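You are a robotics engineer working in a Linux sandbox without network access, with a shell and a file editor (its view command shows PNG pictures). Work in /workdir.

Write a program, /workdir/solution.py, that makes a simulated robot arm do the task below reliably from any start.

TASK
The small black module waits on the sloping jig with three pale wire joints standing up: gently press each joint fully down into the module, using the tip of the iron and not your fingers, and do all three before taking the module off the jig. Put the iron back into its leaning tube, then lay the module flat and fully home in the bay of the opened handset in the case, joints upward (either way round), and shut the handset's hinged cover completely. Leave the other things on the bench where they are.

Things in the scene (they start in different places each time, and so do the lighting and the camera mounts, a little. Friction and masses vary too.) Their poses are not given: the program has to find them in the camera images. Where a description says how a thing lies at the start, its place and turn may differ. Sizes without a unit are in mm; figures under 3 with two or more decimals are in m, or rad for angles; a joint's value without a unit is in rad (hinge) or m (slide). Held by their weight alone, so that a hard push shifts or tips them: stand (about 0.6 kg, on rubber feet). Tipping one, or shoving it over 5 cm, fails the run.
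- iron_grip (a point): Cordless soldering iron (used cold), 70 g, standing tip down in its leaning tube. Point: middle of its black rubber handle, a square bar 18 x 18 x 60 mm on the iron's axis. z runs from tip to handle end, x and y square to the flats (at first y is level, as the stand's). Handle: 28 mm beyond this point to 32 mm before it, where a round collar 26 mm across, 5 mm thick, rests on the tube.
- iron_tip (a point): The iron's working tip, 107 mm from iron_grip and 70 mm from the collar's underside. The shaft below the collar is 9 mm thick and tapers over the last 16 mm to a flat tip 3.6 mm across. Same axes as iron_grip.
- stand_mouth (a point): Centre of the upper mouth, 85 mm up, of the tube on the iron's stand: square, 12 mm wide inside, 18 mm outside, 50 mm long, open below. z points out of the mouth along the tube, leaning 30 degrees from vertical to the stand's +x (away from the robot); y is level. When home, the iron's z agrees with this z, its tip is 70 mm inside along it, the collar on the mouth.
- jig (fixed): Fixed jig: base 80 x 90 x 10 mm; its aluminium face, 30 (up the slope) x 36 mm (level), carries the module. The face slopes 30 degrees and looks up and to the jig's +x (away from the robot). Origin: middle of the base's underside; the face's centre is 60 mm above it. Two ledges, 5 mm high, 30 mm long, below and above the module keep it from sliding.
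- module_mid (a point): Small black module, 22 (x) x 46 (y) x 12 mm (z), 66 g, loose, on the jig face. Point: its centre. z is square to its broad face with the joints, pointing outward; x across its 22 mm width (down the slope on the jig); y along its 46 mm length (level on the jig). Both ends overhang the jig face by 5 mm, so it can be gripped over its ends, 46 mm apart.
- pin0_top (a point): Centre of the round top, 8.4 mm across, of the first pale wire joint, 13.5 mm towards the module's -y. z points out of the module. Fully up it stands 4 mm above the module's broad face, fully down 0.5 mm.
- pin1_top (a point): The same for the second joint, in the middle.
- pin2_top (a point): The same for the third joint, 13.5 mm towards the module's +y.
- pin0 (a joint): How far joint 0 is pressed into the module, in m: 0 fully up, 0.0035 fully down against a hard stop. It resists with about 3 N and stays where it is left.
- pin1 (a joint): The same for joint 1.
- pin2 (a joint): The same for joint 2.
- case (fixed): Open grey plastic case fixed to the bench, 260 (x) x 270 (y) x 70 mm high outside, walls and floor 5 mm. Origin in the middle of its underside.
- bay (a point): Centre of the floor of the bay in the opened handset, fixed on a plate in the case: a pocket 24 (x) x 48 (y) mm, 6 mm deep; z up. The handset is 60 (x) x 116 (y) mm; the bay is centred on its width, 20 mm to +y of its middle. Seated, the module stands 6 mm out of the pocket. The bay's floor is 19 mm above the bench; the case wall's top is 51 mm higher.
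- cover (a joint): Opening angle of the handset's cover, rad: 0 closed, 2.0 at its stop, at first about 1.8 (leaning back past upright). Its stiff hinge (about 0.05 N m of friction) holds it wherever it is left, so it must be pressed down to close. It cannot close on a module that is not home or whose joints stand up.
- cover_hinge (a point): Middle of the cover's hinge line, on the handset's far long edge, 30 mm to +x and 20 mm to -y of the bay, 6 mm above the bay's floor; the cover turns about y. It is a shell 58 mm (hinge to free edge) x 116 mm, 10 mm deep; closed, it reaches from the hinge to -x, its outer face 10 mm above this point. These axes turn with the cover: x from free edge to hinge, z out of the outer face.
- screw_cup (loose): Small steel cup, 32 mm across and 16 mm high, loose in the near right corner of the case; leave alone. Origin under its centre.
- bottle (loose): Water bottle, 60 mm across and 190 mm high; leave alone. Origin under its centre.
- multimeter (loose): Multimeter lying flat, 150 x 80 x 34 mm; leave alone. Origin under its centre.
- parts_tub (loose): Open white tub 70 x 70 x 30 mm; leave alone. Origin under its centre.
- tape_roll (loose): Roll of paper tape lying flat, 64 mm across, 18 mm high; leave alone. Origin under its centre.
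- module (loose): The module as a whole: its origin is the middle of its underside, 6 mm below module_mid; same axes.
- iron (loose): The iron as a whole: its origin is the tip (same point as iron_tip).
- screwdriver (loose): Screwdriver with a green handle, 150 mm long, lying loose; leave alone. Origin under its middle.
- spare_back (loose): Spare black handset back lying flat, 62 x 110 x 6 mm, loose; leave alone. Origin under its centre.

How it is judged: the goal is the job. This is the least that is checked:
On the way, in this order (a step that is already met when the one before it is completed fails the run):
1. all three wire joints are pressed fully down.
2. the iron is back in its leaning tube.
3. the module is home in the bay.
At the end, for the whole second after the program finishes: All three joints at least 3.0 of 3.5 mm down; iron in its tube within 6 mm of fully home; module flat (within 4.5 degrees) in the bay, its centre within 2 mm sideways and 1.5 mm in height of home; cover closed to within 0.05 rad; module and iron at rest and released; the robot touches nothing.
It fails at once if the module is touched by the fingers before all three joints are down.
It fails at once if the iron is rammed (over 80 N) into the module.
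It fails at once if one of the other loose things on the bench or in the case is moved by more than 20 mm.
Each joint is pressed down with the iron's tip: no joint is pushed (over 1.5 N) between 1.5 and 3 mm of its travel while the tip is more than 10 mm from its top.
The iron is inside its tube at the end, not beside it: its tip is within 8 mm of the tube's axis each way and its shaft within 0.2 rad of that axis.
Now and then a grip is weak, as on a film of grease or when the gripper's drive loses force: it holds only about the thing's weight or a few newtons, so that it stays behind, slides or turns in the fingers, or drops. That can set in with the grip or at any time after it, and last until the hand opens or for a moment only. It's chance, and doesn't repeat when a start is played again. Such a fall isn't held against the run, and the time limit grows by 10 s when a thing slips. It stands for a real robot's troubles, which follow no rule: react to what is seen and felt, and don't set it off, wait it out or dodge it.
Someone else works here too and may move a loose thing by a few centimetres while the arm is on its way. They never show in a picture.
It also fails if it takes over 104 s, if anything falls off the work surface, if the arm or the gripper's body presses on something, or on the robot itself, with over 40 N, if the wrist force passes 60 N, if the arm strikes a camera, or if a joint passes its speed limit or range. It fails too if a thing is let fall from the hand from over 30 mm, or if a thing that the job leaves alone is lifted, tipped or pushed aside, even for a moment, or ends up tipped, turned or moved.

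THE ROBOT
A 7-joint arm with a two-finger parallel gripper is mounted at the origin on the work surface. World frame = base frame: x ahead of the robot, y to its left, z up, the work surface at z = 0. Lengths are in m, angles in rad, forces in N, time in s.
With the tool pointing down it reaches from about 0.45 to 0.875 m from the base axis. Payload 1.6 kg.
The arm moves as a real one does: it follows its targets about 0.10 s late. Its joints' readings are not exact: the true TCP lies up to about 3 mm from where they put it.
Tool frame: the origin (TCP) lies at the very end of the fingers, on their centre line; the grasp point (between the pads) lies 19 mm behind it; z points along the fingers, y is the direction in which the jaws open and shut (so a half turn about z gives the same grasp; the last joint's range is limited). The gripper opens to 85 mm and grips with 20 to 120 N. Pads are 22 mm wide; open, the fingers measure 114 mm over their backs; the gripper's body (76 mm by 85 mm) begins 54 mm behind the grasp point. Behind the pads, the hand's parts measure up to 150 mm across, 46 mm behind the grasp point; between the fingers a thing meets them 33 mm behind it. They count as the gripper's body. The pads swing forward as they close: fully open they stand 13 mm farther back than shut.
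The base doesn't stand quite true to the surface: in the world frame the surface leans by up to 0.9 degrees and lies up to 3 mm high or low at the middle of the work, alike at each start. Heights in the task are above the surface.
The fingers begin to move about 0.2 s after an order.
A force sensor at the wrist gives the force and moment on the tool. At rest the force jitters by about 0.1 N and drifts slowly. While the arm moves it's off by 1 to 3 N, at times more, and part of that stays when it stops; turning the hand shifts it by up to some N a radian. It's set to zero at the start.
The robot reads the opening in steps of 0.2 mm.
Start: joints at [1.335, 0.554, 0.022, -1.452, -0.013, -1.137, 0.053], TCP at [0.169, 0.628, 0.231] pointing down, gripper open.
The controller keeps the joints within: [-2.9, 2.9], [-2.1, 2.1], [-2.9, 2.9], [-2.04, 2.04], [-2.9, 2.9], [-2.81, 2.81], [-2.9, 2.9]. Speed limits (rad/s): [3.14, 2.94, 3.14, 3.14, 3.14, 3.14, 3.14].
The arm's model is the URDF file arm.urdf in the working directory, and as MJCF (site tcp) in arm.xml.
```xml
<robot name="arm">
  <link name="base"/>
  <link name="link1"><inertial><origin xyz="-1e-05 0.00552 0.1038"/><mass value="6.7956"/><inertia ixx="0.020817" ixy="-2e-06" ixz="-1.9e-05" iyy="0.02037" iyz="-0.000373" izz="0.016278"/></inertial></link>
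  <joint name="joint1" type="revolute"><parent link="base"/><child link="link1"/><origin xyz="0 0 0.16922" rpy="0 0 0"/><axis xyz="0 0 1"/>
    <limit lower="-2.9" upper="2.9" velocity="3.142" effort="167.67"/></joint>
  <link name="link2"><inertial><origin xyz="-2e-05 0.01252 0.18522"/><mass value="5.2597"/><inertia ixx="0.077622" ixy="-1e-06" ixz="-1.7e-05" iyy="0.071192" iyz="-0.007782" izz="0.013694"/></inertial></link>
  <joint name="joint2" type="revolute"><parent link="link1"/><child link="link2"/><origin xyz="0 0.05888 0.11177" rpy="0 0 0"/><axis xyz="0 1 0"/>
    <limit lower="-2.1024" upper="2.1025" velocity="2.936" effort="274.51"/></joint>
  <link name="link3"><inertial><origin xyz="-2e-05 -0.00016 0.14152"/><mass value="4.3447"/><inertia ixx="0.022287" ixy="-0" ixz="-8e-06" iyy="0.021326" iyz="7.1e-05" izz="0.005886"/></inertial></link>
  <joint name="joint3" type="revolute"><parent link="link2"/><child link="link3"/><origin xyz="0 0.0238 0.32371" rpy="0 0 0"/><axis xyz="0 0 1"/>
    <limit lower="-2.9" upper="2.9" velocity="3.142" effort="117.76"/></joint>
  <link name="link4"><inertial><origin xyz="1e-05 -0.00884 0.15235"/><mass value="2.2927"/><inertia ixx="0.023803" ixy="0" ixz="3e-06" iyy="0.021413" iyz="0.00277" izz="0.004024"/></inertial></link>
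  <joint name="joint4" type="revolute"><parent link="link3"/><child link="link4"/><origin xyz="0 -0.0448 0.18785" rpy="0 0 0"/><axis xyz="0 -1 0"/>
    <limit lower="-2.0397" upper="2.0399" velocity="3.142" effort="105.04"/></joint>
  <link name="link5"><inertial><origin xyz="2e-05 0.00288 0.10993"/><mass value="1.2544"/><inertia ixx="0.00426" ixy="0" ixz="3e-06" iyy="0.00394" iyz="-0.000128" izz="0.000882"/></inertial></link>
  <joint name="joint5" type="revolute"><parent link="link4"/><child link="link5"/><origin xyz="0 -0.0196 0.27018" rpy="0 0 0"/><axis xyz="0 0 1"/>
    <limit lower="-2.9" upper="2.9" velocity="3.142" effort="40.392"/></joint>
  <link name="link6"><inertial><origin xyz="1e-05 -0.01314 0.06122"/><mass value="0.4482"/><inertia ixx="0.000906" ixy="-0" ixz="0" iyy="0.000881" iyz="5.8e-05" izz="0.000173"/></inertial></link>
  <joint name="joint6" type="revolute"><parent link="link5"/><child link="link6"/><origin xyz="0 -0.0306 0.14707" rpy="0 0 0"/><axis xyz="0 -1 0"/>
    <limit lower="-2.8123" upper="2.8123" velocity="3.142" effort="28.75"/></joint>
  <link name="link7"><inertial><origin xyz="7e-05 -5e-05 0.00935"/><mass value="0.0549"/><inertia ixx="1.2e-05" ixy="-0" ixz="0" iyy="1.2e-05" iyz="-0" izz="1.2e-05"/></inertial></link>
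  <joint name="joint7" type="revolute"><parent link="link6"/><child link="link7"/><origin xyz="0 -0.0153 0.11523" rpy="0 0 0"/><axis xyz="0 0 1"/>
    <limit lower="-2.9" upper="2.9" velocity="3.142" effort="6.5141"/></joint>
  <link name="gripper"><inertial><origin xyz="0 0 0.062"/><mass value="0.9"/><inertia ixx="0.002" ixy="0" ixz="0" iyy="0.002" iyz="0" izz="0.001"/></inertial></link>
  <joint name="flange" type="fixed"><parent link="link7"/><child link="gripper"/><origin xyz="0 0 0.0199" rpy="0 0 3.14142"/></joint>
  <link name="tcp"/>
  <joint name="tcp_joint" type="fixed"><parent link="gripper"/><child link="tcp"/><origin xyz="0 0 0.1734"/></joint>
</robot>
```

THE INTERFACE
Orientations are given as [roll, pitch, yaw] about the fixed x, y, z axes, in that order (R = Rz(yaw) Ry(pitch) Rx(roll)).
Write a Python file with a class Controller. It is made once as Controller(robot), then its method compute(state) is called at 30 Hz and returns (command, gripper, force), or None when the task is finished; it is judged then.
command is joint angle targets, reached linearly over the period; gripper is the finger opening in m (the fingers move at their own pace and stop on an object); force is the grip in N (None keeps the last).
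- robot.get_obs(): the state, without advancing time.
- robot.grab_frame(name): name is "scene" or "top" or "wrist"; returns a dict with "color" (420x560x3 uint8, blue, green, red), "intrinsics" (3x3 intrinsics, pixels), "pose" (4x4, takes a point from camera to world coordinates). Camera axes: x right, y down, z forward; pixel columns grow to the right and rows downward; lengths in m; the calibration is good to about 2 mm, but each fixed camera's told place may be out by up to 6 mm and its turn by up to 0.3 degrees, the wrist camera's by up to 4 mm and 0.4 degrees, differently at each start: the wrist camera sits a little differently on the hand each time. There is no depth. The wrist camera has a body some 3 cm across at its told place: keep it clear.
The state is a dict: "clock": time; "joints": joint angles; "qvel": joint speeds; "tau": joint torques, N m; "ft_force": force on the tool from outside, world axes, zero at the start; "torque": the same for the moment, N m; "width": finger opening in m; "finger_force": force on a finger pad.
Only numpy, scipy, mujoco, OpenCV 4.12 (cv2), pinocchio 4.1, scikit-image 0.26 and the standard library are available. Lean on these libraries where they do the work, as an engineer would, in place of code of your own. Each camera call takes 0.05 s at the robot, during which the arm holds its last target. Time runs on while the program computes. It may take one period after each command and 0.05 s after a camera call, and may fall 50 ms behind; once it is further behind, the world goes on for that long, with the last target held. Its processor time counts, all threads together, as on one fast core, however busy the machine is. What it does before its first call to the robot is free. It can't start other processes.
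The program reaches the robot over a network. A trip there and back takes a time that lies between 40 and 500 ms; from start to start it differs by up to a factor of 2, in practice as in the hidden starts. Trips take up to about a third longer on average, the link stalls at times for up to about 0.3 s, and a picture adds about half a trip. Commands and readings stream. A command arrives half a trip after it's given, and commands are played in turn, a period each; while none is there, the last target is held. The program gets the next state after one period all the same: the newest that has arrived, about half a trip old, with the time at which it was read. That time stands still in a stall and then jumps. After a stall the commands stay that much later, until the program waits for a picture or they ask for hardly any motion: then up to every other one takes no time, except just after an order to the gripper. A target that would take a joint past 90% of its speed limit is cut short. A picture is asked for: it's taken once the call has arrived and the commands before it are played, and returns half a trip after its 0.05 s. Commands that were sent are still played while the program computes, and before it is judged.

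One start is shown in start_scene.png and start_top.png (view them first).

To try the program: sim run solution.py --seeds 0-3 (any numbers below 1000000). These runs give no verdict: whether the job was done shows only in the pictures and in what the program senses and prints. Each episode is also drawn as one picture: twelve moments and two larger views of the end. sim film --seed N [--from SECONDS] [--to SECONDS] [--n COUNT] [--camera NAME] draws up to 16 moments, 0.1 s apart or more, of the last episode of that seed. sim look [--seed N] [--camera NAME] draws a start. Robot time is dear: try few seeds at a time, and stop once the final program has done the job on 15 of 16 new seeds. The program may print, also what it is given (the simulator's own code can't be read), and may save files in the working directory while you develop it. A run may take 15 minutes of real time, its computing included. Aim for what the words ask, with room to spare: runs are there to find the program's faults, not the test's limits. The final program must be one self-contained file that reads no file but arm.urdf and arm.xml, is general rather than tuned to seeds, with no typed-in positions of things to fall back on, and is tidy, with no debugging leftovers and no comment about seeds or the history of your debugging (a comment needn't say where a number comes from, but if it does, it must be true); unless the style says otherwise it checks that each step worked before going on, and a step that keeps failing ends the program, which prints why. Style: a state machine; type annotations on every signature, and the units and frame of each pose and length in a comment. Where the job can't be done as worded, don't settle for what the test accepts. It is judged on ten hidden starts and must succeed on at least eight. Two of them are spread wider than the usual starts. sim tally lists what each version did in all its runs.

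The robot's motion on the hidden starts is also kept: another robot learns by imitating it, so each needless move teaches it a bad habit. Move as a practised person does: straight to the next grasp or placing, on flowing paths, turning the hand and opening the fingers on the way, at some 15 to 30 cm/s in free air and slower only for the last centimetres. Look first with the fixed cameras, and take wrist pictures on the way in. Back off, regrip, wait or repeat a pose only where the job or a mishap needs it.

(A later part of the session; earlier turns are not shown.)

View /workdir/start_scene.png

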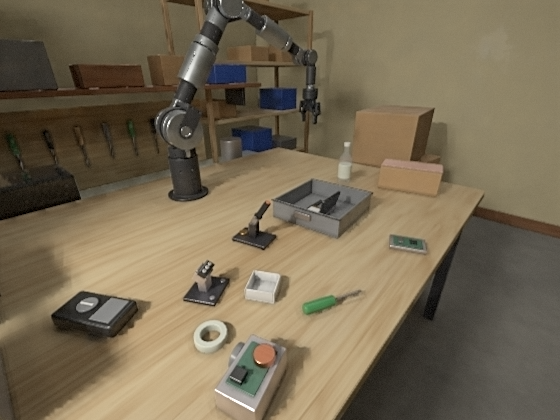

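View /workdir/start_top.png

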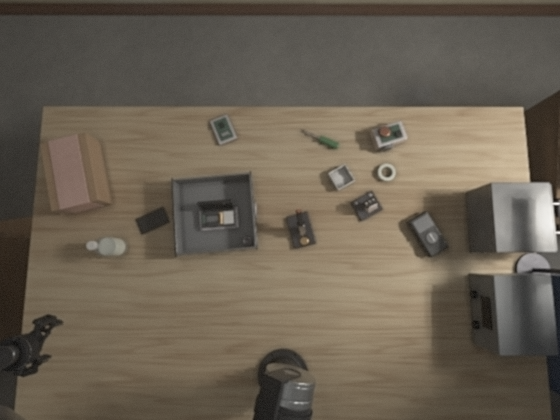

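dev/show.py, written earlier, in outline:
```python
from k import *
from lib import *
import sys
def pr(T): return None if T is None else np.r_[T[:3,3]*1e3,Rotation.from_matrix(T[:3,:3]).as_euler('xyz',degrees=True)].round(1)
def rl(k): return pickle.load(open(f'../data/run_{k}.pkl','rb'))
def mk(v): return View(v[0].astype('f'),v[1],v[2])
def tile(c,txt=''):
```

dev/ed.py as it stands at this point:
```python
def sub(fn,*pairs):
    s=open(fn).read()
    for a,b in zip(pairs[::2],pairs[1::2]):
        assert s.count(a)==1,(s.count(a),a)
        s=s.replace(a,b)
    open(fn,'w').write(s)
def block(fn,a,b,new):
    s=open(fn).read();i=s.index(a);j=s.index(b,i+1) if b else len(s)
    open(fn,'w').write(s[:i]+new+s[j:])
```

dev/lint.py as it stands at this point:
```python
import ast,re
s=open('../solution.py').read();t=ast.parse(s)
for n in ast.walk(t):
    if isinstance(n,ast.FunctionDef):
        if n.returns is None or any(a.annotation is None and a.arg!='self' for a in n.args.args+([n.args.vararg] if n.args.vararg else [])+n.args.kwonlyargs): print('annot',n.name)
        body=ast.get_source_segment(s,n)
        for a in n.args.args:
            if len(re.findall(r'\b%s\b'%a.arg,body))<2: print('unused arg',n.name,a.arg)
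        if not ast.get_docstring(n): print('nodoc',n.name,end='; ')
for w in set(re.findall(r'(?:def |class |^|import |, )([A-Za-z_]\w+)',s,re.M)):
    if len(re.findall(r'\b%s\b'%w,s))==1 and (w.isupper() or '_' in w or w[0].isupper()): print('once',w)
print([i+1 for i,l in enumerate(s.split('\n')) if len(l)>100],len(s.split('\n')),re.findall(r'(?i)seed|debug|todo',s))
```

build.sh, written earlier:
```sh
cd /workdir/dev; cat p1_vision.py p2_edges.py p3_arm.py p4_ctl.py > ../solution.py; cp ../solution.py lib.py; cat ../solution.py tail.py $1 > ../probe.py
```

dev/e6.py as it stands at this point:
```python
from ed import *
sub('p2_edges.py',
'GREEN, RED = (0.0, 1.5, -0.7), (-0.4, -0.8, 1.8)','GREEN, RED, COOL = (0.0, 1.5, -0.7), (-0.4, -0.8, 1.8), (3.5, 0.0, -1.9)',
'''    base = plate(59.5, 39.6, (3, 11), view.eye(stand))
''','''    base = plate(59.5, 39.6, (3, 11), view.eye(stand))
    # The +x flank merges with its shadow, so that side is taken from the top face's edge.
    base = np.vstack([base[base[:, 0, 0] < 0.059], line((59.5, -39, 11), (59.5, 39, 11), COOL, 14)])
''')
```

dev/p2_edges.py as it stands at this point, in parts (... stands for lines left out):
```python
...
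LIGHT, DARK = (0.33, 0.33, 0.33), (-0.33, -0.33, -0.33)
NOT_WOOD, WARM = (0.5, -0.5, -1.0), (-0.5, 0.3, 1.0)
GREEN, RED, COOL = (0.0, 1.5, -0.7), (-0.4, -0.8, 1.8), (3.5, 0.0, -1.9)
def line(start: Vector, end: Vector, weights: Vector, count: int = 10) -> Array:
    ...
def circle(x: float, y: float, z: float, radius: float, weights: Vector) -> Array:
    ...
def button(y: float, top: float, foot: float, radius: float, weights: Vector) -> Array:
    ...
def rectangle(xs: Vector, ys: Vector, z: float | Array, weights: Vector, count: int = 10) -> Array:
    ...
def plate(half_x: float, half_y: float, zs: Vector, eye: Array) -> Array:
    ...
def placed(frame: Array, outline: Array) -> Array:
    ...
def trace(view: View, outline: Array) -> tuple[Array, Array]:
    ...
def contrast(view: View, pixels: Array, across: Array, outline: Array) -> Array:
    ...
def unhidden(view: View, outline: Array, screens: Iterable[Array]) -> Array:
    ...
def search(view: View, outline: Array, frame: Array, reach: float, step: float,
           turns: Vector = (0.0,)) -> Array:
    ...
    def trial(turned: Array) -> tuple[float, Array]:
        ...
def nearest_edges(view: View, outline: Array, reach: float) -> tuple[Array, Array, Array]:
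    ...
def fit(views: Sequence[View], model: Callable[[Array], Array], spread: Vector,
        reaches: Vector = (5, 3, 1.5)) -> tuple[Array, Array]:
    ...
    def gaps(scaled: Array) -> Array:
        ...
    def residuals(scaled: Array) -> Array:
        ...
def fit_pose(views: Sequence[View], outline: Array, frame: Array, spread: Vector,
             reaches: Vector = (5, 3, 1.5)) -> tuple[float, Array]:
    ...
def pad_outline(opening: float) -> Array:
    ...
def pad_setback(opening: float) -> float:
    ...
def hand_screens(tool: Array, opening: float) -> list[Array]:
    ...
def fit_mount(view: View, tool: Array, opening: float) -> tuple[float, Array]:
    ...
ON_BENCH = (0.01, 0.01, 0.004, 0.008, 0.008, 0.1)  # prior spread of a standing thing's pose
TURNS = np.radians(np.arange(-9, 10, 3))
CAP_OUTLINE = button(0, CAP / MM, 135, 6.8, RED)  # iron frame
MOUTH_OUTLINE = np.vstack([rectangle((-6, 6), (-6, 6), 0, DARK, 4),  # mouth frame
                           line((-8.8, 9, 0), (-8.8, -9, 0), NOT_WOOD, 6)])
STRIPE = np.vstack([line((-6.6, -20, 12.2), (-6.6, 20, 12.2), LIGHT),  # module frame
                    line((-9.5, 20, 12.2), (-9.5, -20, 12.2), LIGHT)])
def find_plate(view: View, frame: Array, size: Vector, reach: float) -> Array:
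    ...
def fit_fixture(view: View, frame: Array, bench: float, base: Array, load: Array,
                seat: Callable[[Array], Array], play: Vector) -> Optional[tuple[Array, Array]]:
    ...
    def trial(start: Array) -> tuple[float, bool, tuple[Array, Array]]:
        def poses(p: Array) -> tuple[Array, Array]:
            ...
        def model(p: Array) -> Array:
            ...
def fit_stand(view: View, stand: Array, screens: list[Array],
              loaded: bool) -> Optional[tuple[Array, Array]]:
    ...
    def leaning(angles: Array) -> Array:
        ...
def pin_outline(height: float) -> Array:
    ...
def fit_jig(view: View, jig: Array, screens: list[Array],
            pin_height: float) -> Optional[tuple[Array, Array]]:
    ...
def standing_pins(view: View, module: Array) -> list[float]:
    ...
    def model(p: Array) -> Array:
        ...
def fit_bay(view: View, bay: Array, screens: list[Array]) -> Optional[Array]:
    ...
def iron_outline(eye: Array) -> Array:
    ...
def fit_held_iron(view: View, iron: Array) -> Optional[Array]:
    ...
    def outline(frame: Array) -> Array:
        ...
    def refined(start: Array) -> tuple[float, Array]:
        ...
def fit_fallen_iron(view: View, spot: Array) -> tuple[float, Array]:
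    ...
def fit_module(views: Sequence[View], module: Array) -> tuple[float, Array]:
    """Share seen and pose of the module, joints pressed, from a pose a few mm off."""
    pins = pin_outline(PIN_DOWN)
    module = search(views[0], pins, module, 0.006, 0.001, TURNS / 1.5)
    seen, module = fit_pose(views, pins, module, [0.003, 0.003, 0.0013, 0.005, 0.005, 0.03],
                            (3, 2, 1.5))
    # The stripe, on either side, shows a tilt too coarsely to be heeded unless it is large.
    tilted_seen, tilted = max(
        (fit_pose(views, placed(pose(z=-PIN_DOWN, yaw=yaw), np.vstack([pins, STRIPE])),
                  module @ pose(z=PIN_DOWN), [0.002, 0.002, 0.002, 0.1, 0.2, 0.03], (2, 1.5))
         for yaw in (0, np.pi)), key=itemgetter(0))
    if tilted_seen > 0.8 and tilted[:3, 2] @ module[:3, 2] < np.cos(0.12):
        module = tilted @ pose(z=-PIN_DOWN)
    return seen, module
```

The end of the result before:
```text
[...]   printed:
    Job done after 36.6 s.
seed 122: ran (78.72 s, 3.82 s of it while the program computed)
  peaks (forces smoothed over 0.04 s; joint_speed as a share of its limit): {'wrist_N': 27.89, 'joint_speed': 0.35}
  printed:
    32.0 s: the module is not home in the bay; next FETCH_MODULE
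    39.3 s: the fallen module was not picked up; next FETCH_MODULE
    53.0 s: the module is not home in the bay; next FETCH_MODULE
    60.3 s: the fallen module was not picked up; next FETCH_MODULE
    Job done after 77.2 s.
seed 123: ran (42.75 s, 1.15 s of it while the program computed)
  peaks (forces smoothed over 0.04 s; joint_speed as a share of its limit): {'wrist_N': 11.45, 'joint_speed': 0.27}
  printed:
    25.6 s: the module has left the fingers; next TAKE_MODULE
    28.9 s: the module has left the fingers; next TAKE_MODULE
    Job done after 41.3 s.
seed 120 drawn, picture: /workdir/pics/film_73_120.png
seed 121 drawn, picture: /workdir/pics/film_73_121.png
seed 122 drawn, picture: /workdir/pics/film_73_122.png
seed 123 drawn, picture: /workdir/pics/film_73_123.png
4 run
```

```bash
cd /workdir; sim film --seed 122 --from 27 --to 75 --n 16 --camera wrist; cp $(ls -t pics/part_*_122.png | head -1) pics/b.png; sim run probe.py --seeds 122; cd dev; python show.py 31
```

View /workdir/pics/b.png

View /workdir/pics/a.png

```text
picture: /workdir/pics/part_3_122.png
seed 122: ran (38.19 s, 1.47 s of it while the program computed)
  peaks (forces smoothed over 0.04 s; joint_speed as a share of its limit): {'wrist_N': 10.03, 'joint_speed': 0.35}
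  printed:
        mount 1.00 [-0.1 -0.3 -1.4 -0.  -0.  -0.2]
        fit_stand [ 2.7  0.3  2.  -0.3  0.4 -0.7] [-0.1 -0.3  0.  -0.4  0.1  0. ] z 2.0
        fit_held_iron [ 0.2  0.3  1.4  0.  -0.   0. ]  z 122.9
        fit_jig [ 2.7 -0.8  3.4  0.2 -0.2 -0.5] [1.  0.6 0.  0.  0.  0. ] z 3.4
        press True [  0.15 -13.54  12.  ] t 11.4
        press True [ 0.75  0.55 11.82] t 13.1
        press True [ 0.84 14.29 11.81] t 14.7
        fit_held_iron [-0.2  0.  -0.3 -0.  -0.   0. ]  z 123.4
        fit_stand [ 1.  -0.   1.7  0.2 -0.3  0.2] [-1.5 -0.  69.9  0.  -3.2 -0. ] z 3.7
        touch True [  0.15   0.08 -71.23] t 20.6
        fit_jig [-0.2 -0.5 -0.3 -0.   0.3 -0. ] [ 0.7  0.6  0.   0.   0.  -0.2] z 3.1
        fit_module [ 0.   0.3 -0.4  0.  -0.1  0. ] seen 1.00 z 53.4
        fit_bay [ 5.   3.2 -1.4 -0.2  0.3 -2.2]  z 17.6
        touch True [-0.32  0.37  0.35] t 31.0
        fit_bay [-0.5 -0.1 -0.3  0.3  0.3 -0.2]  z 17.3
        fit_module [-0.1  0.1 -0.3  0.  -0.  -0.3] seen 1.00 z 17.0
        touch True [-34.4   -0.03  11.51] t 35.5
    Job done after 36.2 s.
        saved 31
seed 122 drawn, picture: /workdir/pics/film_74_122.png
1 run
```

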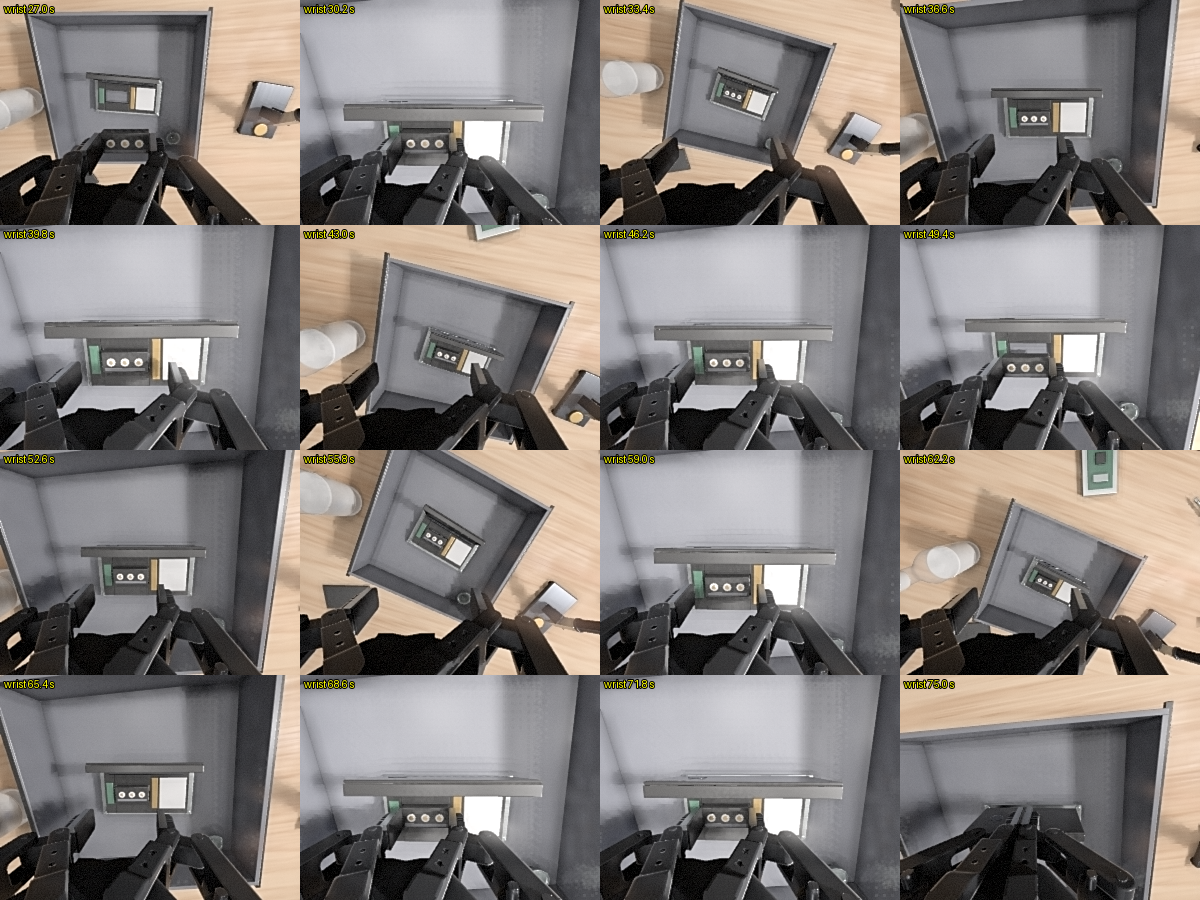

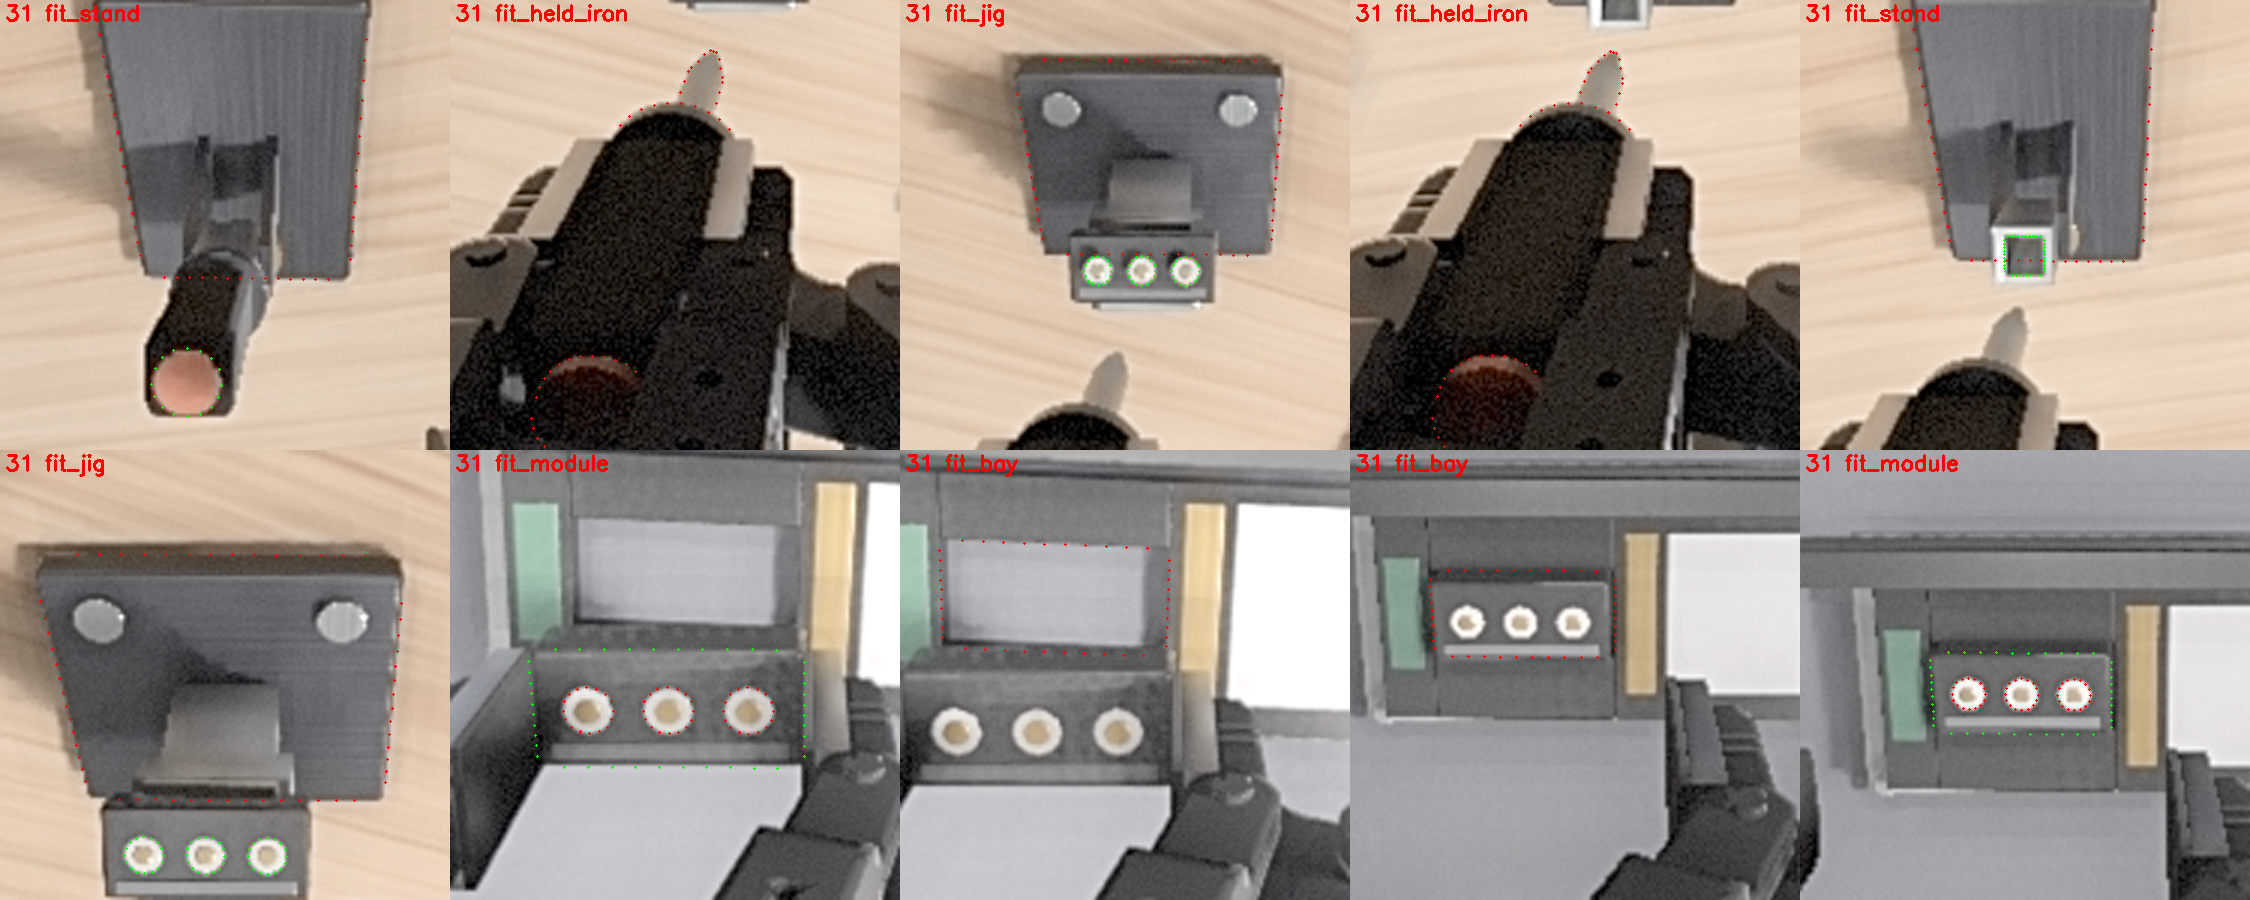

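```bash
cd /workdir/dev; export OMP_NUM_THREADS=1 OPENBLAS_NUM_THREADS=1; cat > fm.py <<'E'
from show import *
from multiprocessing import Pool
def job(k):
    rg=np.random.default_rng(k);calls=rl(k)[2];o=[]
    for j,c in enumerate(calls):
        if c[0]!='fit_module': continue
        kind='hand' if j+1<len(calls) and calls[j+1][0]=='fit_bay' else 'bay' if calls[j-1][0]=='fit_bay' else None
        if not kind: continue
        R=[]
        for i in range(30):
            v=mk(c[1]);d=rg.uniform(-.5,.5,2);v.image=cv2.warpAffine(v.image,np.c_[np.eye(2),d],(560,420),flags=cv2.INTER_CUBIC)+rg.normal(0,2,(420,560,1)).astype('f');v.intrinsics=v.intrinsics.copy();v.intrinsics[:2,2]+=d
            a=c[2]@pose(*rg.normal(0,.0005,3))
            if kind=='bay':
                b=calls[j-1];a=fit_bay(v,b[2]@pose(*rg.normal(0,.0005,3)),*b[3])
            s,m=fit_module([v],a);R.append([s,*pr(np.linalg.inv(a if kind=='bay' else c[2])@m)])
        R=np.array(R);t=np.hypot(R[:,4],R[:,5])>3
        o.append(f'{k}.{j} {kind} seen {R[:,0].min():.2f} max {np.abs(R[:,1:4]).max(0)} tilt {t.sum()} {R[t][:1,4:6]}')
    return o
for o in Pool(4).map(job,[*range(10),11,17,18,*range(20,32)]): print(*o,sep=' | ')
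E
python fm.py
```

```text
0.10 hand seen 1.00 max [0.6 0.4 1. ] tilt 0 [] | 0.13 bay seen 1.00 max [1.1 0.7 0.6] tilt 0 []
1.8 hand seen 1.00 max [0.5 0.4 0.4] tilt 0 [] | 1.11 bay seen 1.00 max [0.7 0.6 0.3] tilt 0 []
2.8 hand seen 1.00 max [0.5 0.4 0.3] tilt 0 [] | 2.11 bay seen 1.00 max [0.7 0.5 0.5] tilt 0 []
3.8 hand seen 1.00 max [0.4 0.4 0.3] tilt 0 [] | 3.11 bay seen 1.00 max [0.8 0.5 0.4] tilt 0 []
4.8 hand seen 1.00 max [0.5 0.2 0.4] tilt 0 [] | 4.11 bay seen 1.00 max [0.6 0.8 0.5] tilt 0 []
5.8 hand seen 1.00 max [0.2 0.5 0.8] tilt 0 [] | 5.11 bay seen 1.00 max [1.1 1.  0.2] tilt 0 []
6.8 hand seen 1.00 max [0.9 0.3 1.2] tilt 0 [] | 6.11 bay seen 1.00 max [0.3 0.3 0.8] tilt 0 []
7.8 hand seen 1.00 max [0.6 0.4 0.4] tilt 0 [] | 7.11 bay seen 1.00 max [0.7 0.7 0.3] tilt 0 []
8.8 hand seen 1.00 max [0.3 0.2 0.5] tilt 0 [] | 8.11 bay seen 1.00 max [0.6 0.2 0.4] tilt 0 []
9.8 hand seen 1.00 max [0.4 0.4 0.3] tilt 0 [] | 9.11 bay seen 1.00 max [0.8 0.7 0.3] tilt 0 []
11.20 hand seen 1.00 max [0.3 0.3 0.6] tilt 0 [] | 11.23 bay seen 1.00 max [0.7 0.6 0.8] tilt 0 []
17.10 hand seen 1.00 max [0.7 0.4 1. ] tilt 0 [] | 17.13 bay seen 1.00 max [0.6 0.6 0.5] tilt 0 []
18.8 hand seen 0.21 max [8.  5.1 1.7] tilt 0 [] | 18.10 bay seen 0.35 max [3.8 2.4 0.5] tilt 0 []
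20.13 hand seen 1.00 max [0.4 0.3 0.9] tilt 0 [] | 20.15 hand seen 1.00 max [0.3 0.1 0.5] tilt 0 [] | 20.18 bay seen 1.00 max [0.5 0.1 0.5] tilt 0 []
21.14 hand seen 1.00 max [0.3 0.4 0.4] tilt 0 [] | 21.16 bay seen 1.00 max [4.4 2.6 1.3] tilt 0 [] | 21.32 hand seen 1.00 max [0.6 0.4 0.8] tilt 0 [] | 21.35 bay seen 1.00 max [0.3 0.6 0.3] tilt 0 []
22.8 hand seen 1.00 max [0.5 1.  0.3] tilt 0 [] | 22.11 bay seen 1.00 max [0.2 1.3 0.5] tilt 0 []
23.8 hand seen 1.00 max [0.4 0.2 0.6] tilt 0 [] | 23.11 bay seen 1.00 max [0.2 0.4 0.2] tilt 0 []
24.8 hand seen 0.98 max [0.6 0.4 0.8] tilt 0 [] | 24.11 bay seen 1.00 max [0.9 0.6 0.5] tilt 0 []
25.9 hand seen 1.00 max [0.6 0.3 0.6] tilt 0 [] | 25.12 bay seen 1.00 max [0.1 0.7 0.5] tilt 0 []
26.7 hand seen 1.00 max [0.5 0.4 0.5] tilt 0 [] | 26.9 hand seen 1.00 max [0.2 0.1 0.5] tilt 0 [] | 26.12 bay seen 1.00 max [0.7 0.6 0.3] tilt 0 []
27.10 hand seen 1.00 max [0.3 0.4 0.7] tilt 0 [] | 27.13 bay seen 1.00 max [0.1 0.3 0.3] tilt 0 []
28.7 hand seen 1.00 max [0.5 0.4 0.4] tilt 0 [] | 28.10 bay seen 1.00 max [0.4 0.4 0.3] tilt 0 []
29.7 hand seen 1.00 max [0.6 0.3 0.5] tilt 0 [] | 29.10 bay seen 1.00 max [0.4 0.3 0.3] tilt 0 []
30.7 hand seen 1.00 max [0.2 0.3 0.5] tilt 0 [] | 30.10 bay seen 1.00 max [0.3 0.3 0.3] tilt 0 []
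31.7 hand seen 1.00 max [0.3 0.4 0.8] tilt 0 [] | 31.10 bay seen 1.00 max [1.5 0.3 0.6] tilt 10 [[ 1.1 -7.1]]
```

```bash
cd /workdir/dev; export OMP_NUM_THREADS=1 OPENBLAS_NUM_THREADS=1; python - <<'E'
from ed import *
block('p2_edges.py',"    # The stripe, on either side","    return seen, module",'''
    def with_stripe(tilt: float) -> tuple[float, Array]:
        """Fit of the joints' plane, free to tilt by about `tilt` (rad), stripe on either side."""
        return max(
            (fit_pose(views, placed(pose(z=-PIN_DOWN, yaw=yaw), np.vstack([pins, STRIPE])),
                      module @ pose(z=PIN_DOWN), [0.002, 0.002, 0.002, tilt / 2, tilt, 0.03],
                      (2, 1.5)) for yaw in (0, np.pi)), key=itemgetter(0))

    # The stripe shows a tilt too coarsely to be heeded unless nothing else explains it.
    level_seen, _ = with_stripe(0.01)
    if level_seen < 0.9:
        tilted_seen, tilted = with_stripe(0.2)
        if tilted_seen > max(0.8, level_seen + 0.1):
            module = tilted @ pose(z=-PIN_DOWN)
''')
sub('p2_edges.py','''        if tilted_seen > max(0.8, level_seen + 0.1):
''','''        marked = tilted[:3, 2] @ module[:3, 2] < np.cos(0.12)
        if marked and tilted_seen > max(0.8, level_seen + 0.1):
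''')
E
sh build.sh; python lint.py | tail -1; python fm.py | grep -v "tilt 0 \[\] | [0-9.]* bay seen 1.00 max \[[0-9. ]*\] tilt 0"; python - <<'E'
from show import *
rg=np.random.default_rng(0)
for k,j in((31,10),(31,7),(30,7),(30,10)):
  c=rl(k)[2][j]
  for i in range(4):
    v=mk(c[1]);d=rg.uniform(-.5,.5,2);v.image=cv2.warpAffine(v.image,np.c_[np.eye(2),d],(560,420),flags=cv2.INTER_CUBIC)+rg.normal(0,2,(420,560,1)).astype('f');v.intrinsics=v.intrinsics.copy();v.intrinsics[:2,2]+=d
    m=c[5]@pose(z=PIN_DOWN);o=[]
    for t in(.01,.2):
      for yaw in (0,np.pi):
        s,p=fit_pose([v],placed(pose(z=-PIN_DOWN,yaw=yaw),np.vstack([pin_outline(PIN_DOWN),STRIPE])),m,[.002,.002,.002,t/2,t,.03],(2,1.5));o.append('%.2f %5.1f'%(s,pr(np.linalg.inv(m)@p)[4]))
    print(k,j,o)
E
```

```text
[] 1381 []
18.8 hand seen 0.21 max [8.  5.1 1.7] tilt 0 [] | 18.10 bay seen 0.35 max [3.8 2.4 0.5] tilt 0 []
31 10 ['1.00  -0.4', '0.81   0.1', '1.00  -6.6', '0.81   2.8']
31 10 ['1.00  -0.4', '0.79   0.1', '1.00  -6.9', '0.79   4.3']
31 10 ['1.00  -0.4', '0.78   0.1', '1.00  -6.8', '0.79   4.7']
31 10 ['1.00  -0.4', '0.79   0.1', '1.00  -6.6', '0.79   6.5']
31 7 ['1.00  -0.6', '0.72   0.3', '1.00  -3.3', '0.75  11.7']
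31 7 ['1.00  -0.6', '0.75   0.3', '1.00  -3.0', '0.88   9.0']
31 7 ['1.00  -0.6', '0.75   0.2', '1.00  -3.2', '0.84  10.0']
31 7 ['1.00  -0.6', '0.76   0.3', '1.00  -3.1', '0.82  10.5']
30 7 ['1.00  -0.8', '0.75   0.0', '1.00  -4.0', '0.75   0.9']
30 7 ['1.00  -0.8', '0.75   0.1', '1.00  -3.8', '0.75   0.5']
30 7 ['1.00  -0.7', '0.75   0.0', '1.00  -3.5', '0.75   1.3']
30 7 ['1.00  -0.8', '0.75   0.0', '1.00  -3.8', '0.75   0.4']
30 10 ['1.00  -0.1', '0.72   0.2', '1.00  -2.0', '0.87   9.8']
30 10 ['1.00  -0.2', '0.79   0.2', '1.00  -2.2', '0.85   8.9']
30 10 ['1.00  -0.1', '0.81   0.2', '1.00  -2.2', '0.84   9.2']
30 10 ['1.00  -0.1', '0.71   0.2', '1.00  -1.2', '0.85  10.2']
```

```bash
cd /workdir; md5sum solution.py; sim run solution.py --seeds 200-203 | grep -v drawn
```

```text
7c529c1f66bd4c4f7c5db717cc2c7e0d  solution.py
seed 200: ran (35.38 s, 1.07 s of it while the program computed)
  peaks (forces smoothed over 0.04 s; joint_speed as a share of its limit): {'wrist_N': 13.54, 'joint_speed': 0.28}
  printed:
    Job done after 34.0 s.
seed 201: ran (35.79 s, 1.28 s of it while the program computed)
  peaks (forces smoothed over 0.04 s; joint_speed as a share of its limit): {'wrist_N': 15.25, 'joint_speed': 0.31}
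  printed:
    Job done after 34.4 s.
seed 202: ran (33.68 s, 0.92 s of it while the program computed)
  peaks (forces smoothed over 0.04 s; joint_speed as a share of its limit): {'wrist_N': 16.14, 'joint_speed': 0.35}
  printed:
    Job done after 32.3 s.
seed 203: ran (35.35 s, 1.12 s of it while the program computed)
  peaks (forces smoothed over 0.04 s; joint_speed as a share of its limit): {'wrist_N': 16.45, 'joint_speed': 0.29}
  printed:
    Job done after 34.0 s.
4 run
```

```bash
cd /workdir; sim run solution.py --seeds 204-207 | grep -v drawn
```

```text
seed 204: ran (35.52 s, 1.08 s of it while the program computed)
  peaks (forces smoothed over 0.04 s; joint_speed as a share of its limit): {'wrist_N': 15.74, 'joint_speed': 0.26}
  printed:
    Job done after 34.1 s.
seed 205: ran (40.23 s, 1.33 s of it while the program computed)
  peaks (forces smoothed over 0.04 s; joint_speed as a share of its limit): {'wrist_N': 14.37, 'joint_speed': 0.28}
  printed:
    Job done after 38.8 s.
seed 206: ran (37.68 s, 1.32 s of it while the program computed)
  peaks (forces smoothed over 0.04 s; joint_speed as a share of its limit): {'wrist_N': 19.6, 'joint_speed': 0.3}
  printed:
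    Job done after 36.2 s.
seed 207: ran (38.87 s, 1.18 s of it while the program computed)
  peaks (forces smoothed over 0.04 s; joint_speed as a share of its limit): {'wrist_N': 15.18, 'joint_speed': 0.18}
  printed:
    16.2 s: the tip or the tube is not seen where expected; next STOW_IRON
    Job done after 37.4 s.
4 run
```

```bash
cd /workdir; sim run solution.py --seeds 208-211 | grep -v drawn
```

```text
seed 208: ran (38.21 s, 1.31 s of it while the program computed)
  peaks (forces smoothed over 0.04 s; joint_speed as a share of its limit): {'wrist_N': 11.83, 'joint_speed': 0.4}
  printed:
    Job done after 36.8 s.
seed 209: ran (35.39 s, 1.02 s of it while the program computed)
  peaks (forces smoothed over 0.04 s; joint_speed as a share of its limit): {'wrist_N': 12.45, 'joint_speed': 0.35}
  printed:
    Job done after 34.0 s.
seed 210: ran (37.33 s, 1.18 s of it while the program computed)
  peaks (forces smoothed over 0.04 s; joint_speed as a share of its limit): {'wrist_N': 14.67, 'joint_speed': 0.38}
  printed:
    Job done after 35.9 s.
seed 211: ran (38.3 s, 1.27 s of it while the program computed)
  peaks (forces smoothed over 0.04 s; joint_speed as a share of its limit): {'wrist_N': 14.4, 'joint_speed': 0.25}
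  printed:
    Job done after 36.8 s.
4 run
```

```bash
cd /workdir; sim run solution.py --seeds 212-215 | grep -v drawn; python - <<'E'
import cv2,glob,numpy as np
T=[]
for s in range(200,216):
    im=cv2.imread(glob.glob(f'pics/film_*_{s}.png')[0])
    t=np.hstack([cv2.resize(im[675:,:600],(300,225),interpolation=cv2.INTER_AREA),cv2.resize(im[75:225,30:250],(330,225)),cv2.resize(im[525:675,930:1150],(330,225))]);cv2.putText(t,str(s),(5,40),0,.8,(0,0,255),2);T.append(t)
cv2.imwrite('pics/a.png',np.vstack([np.hstack(T[i:i+2]) for i in range(0,16,2)]))
E
sim tally | tail -40; md5sum solution.py
```

View /workdir/pics/a.png

```text
seed 212: ran (36.17 s, 0.98 s of it while the program computed)
  peaks (forces smoothed over 0.04 s; joint_speed as a share of its limit): {'wrist_N': 12.01, 'joint_speed': 0.19}
  printed:
    Job done after 34.7 s.
seed 213: ran (35.33 s, 0.91 s of it while the program computed)
  peaks (forces smoothed over 0.04 s; joint_speed as a share of its limit): {'wrist_N': 13.79, 'joint_speed': 0.2}
  printed:
    Job done after 33.9 s.
seed 214: ran (37.01 s, 1.16 s of it while the program computed)
  peaks (forces smoothed over 0.04 s; joint_speed as a share of its limit): {'wrist_N': 18.89, 'joint_speed': 0.38}
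  printed:
    Job done after 35.5 s.
seed 215: ran (34.95 s, 0.82 s of it while the program computed)
  peaks (forces smoothed over 0.04 s; joint_speed as a share of its limit): {'wrist_N': 15.74, 'joint_speed': 0.24}
  printed:
    Job done after 33.5 s.
4 run
versions 1-6: 31 runs
version 7, probe.py: 3 runs, on seeds 13-15; peak wrist force 20 N, highest fall 98 mm, largest shift of a thing to be left alone 65 mm
version 8, probe.py: 3 runs, on seeds 13-15; peak wrist force 33 N, highest fall 93 mm, largest shift of a thing to be left alone 0 mm
version 9, probe.py: 3 runs, on seeds 16-18; peak wrist force 36 N, highest fall 9 mm, largest shift of a thing to be left alone 0 mm
version 10, probe.py: 4 runs, on seeds 19-22; peak wrist force 18 N, highest fall 0 mm, largest shift of a thing to be left alone 0 mm
version 11, solution.py: 4 runs, on seeds 100-103; peak wrist force 18 N, highest fall 0 mm, largest shift of a thing to be left alone 0 mm
version 12, probe.py: 1 runs, on seeds 103; peak wrist force 18 N, highest fall 0 mm, largest shift of a thing to be left alone 0 mm
version 13, solution.py: 8 runs, on seeds 104-111; peak wrist force 18 N, highest fall 0 mm, largest shift of a thing to be left alone 0 mm
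version 14, probe.py: 1 runs, on seeds 108; peak wrist force 15 N, highest fall 0 mm, largest shift of a thing to be left alone 0 mm
version 15, probe.py: 2 runs, on seeds 103,108; peak wrist force 15 N, highest fall 0 mm, largest shift of a thing to be left alone 0 mm
version 16, solution.py: 12 runs, on seeds 112-123; peak wrist force 28 N, highest fall 0 mm, largest shift of a thing to be left alone 0 mm
version 17, probe.py: 2 runs, on seeds 117,122; peak wrist force 14 N, highest fall 0 mm, largest shift of a thing to be left alone 0 mm
version 18, solution.py as it stands: 16 runs, on seeds 200-215; peak wrist force 20 N, highest fall 0 mm, largest shift of a thing to be left alone 0 mm
7c529c1f66bd4c4f7c5db717cc2c7e0d  solution.py
```

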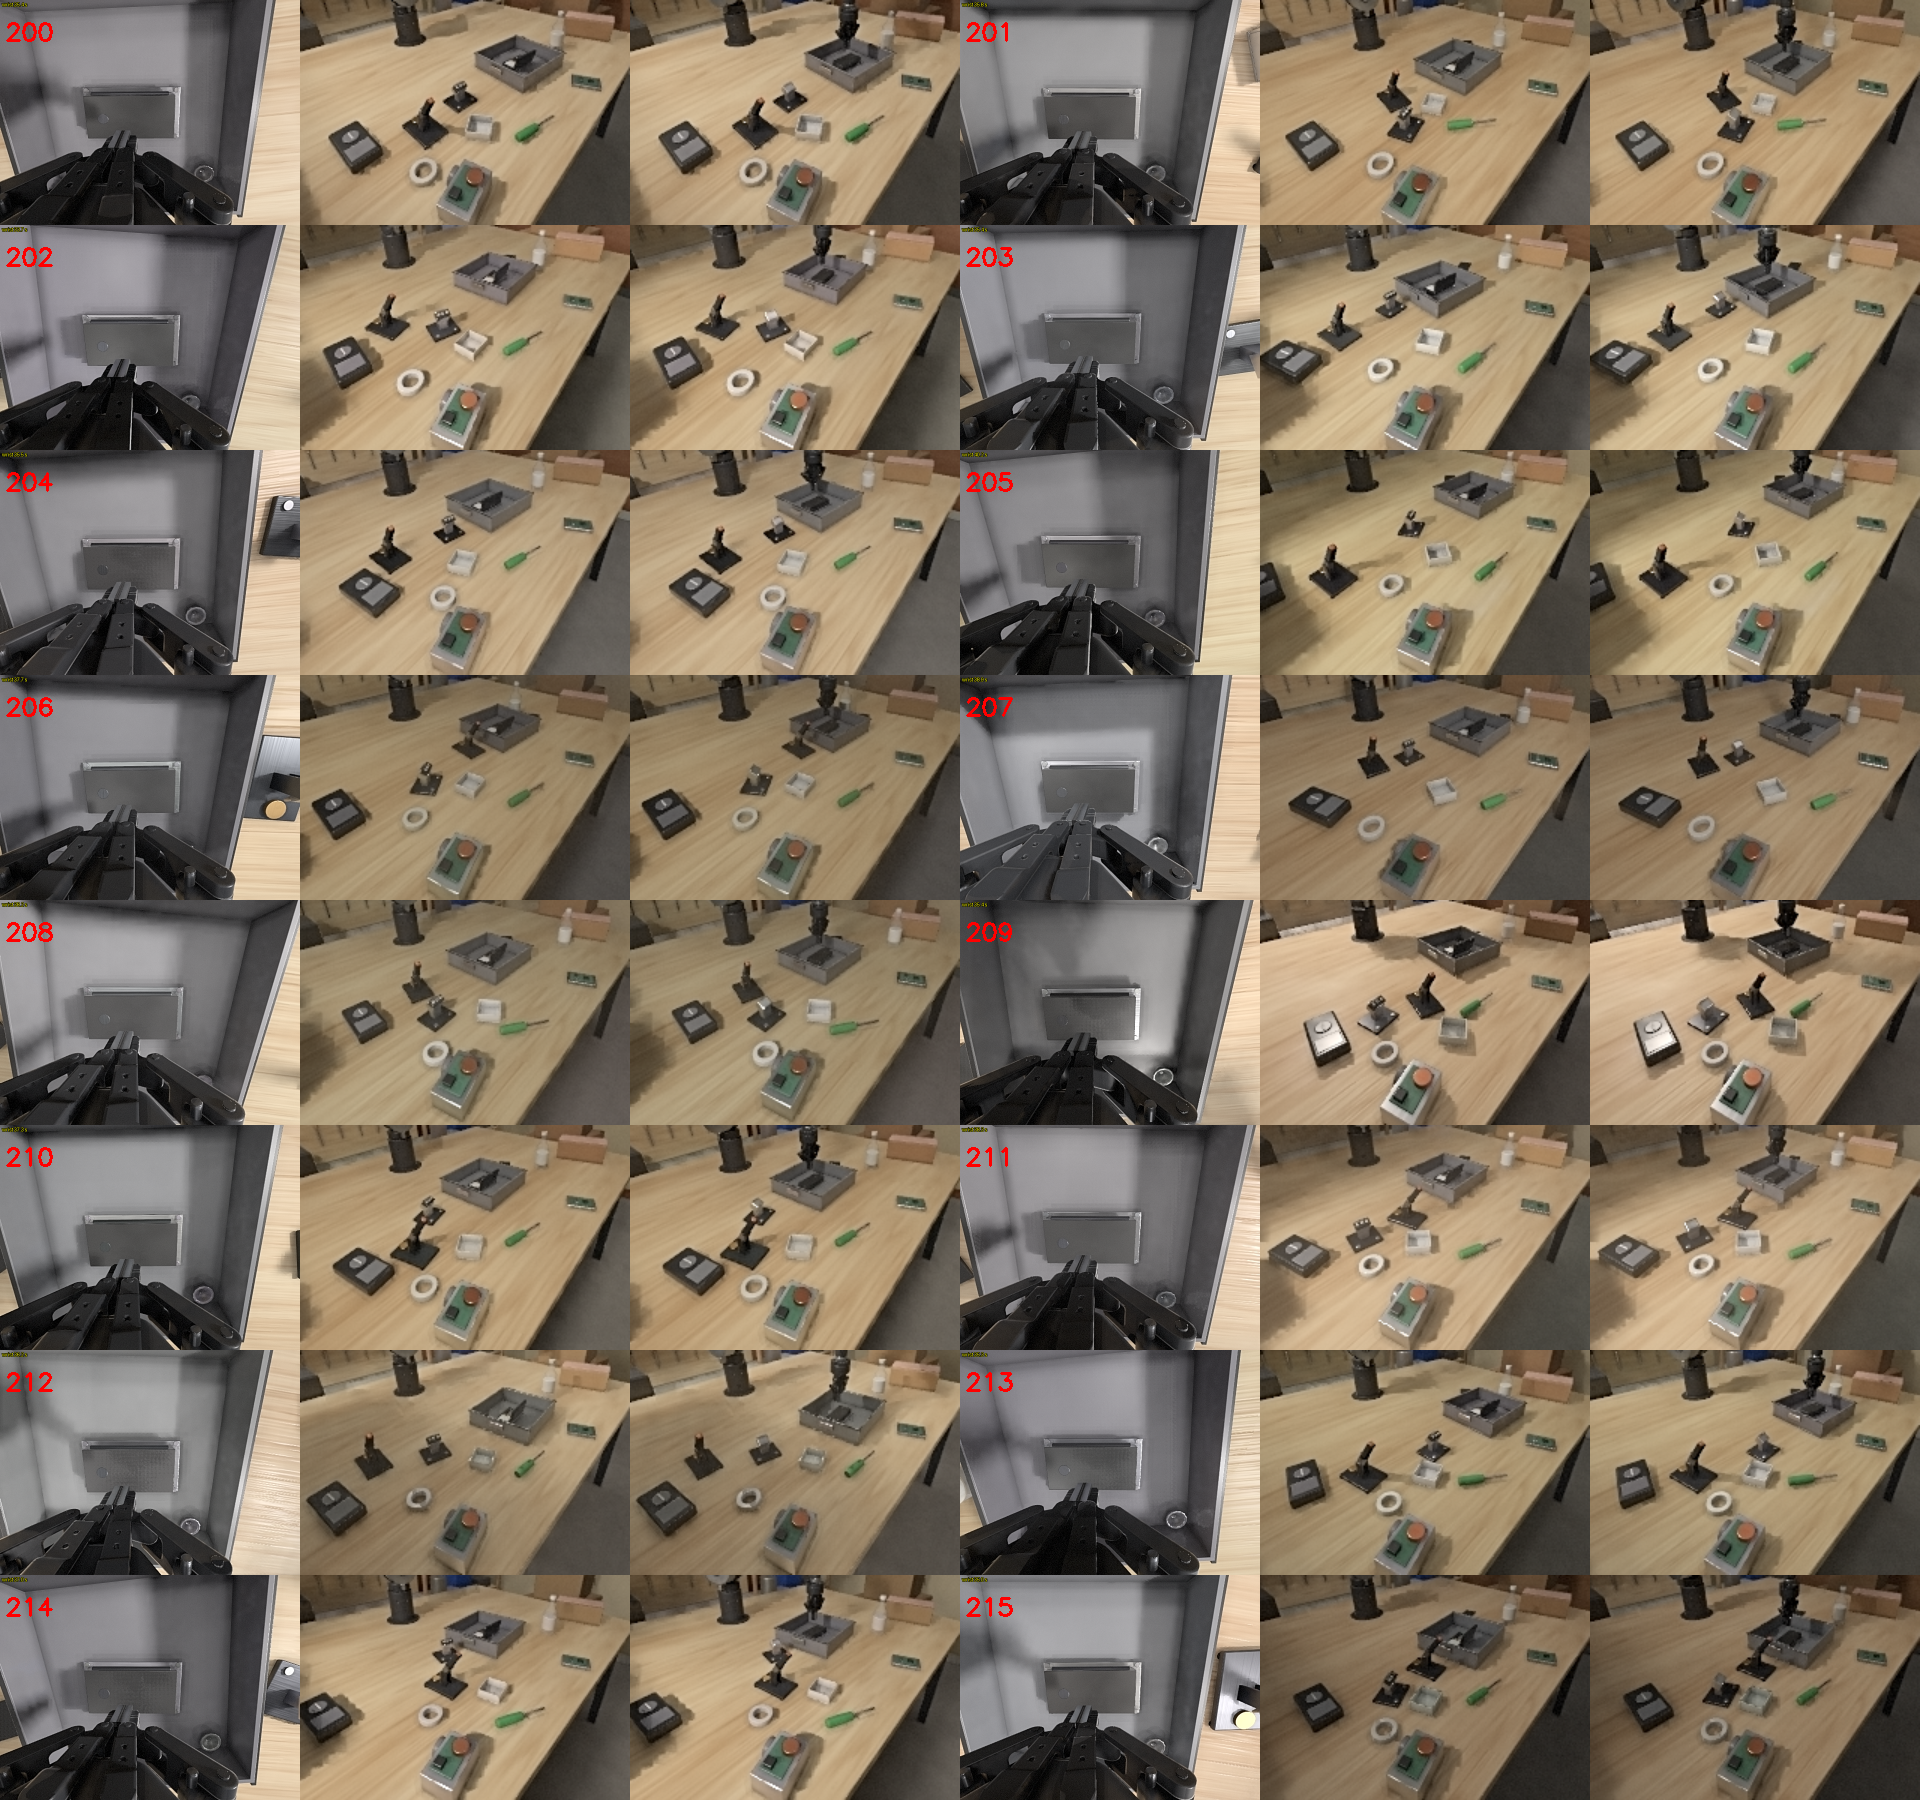

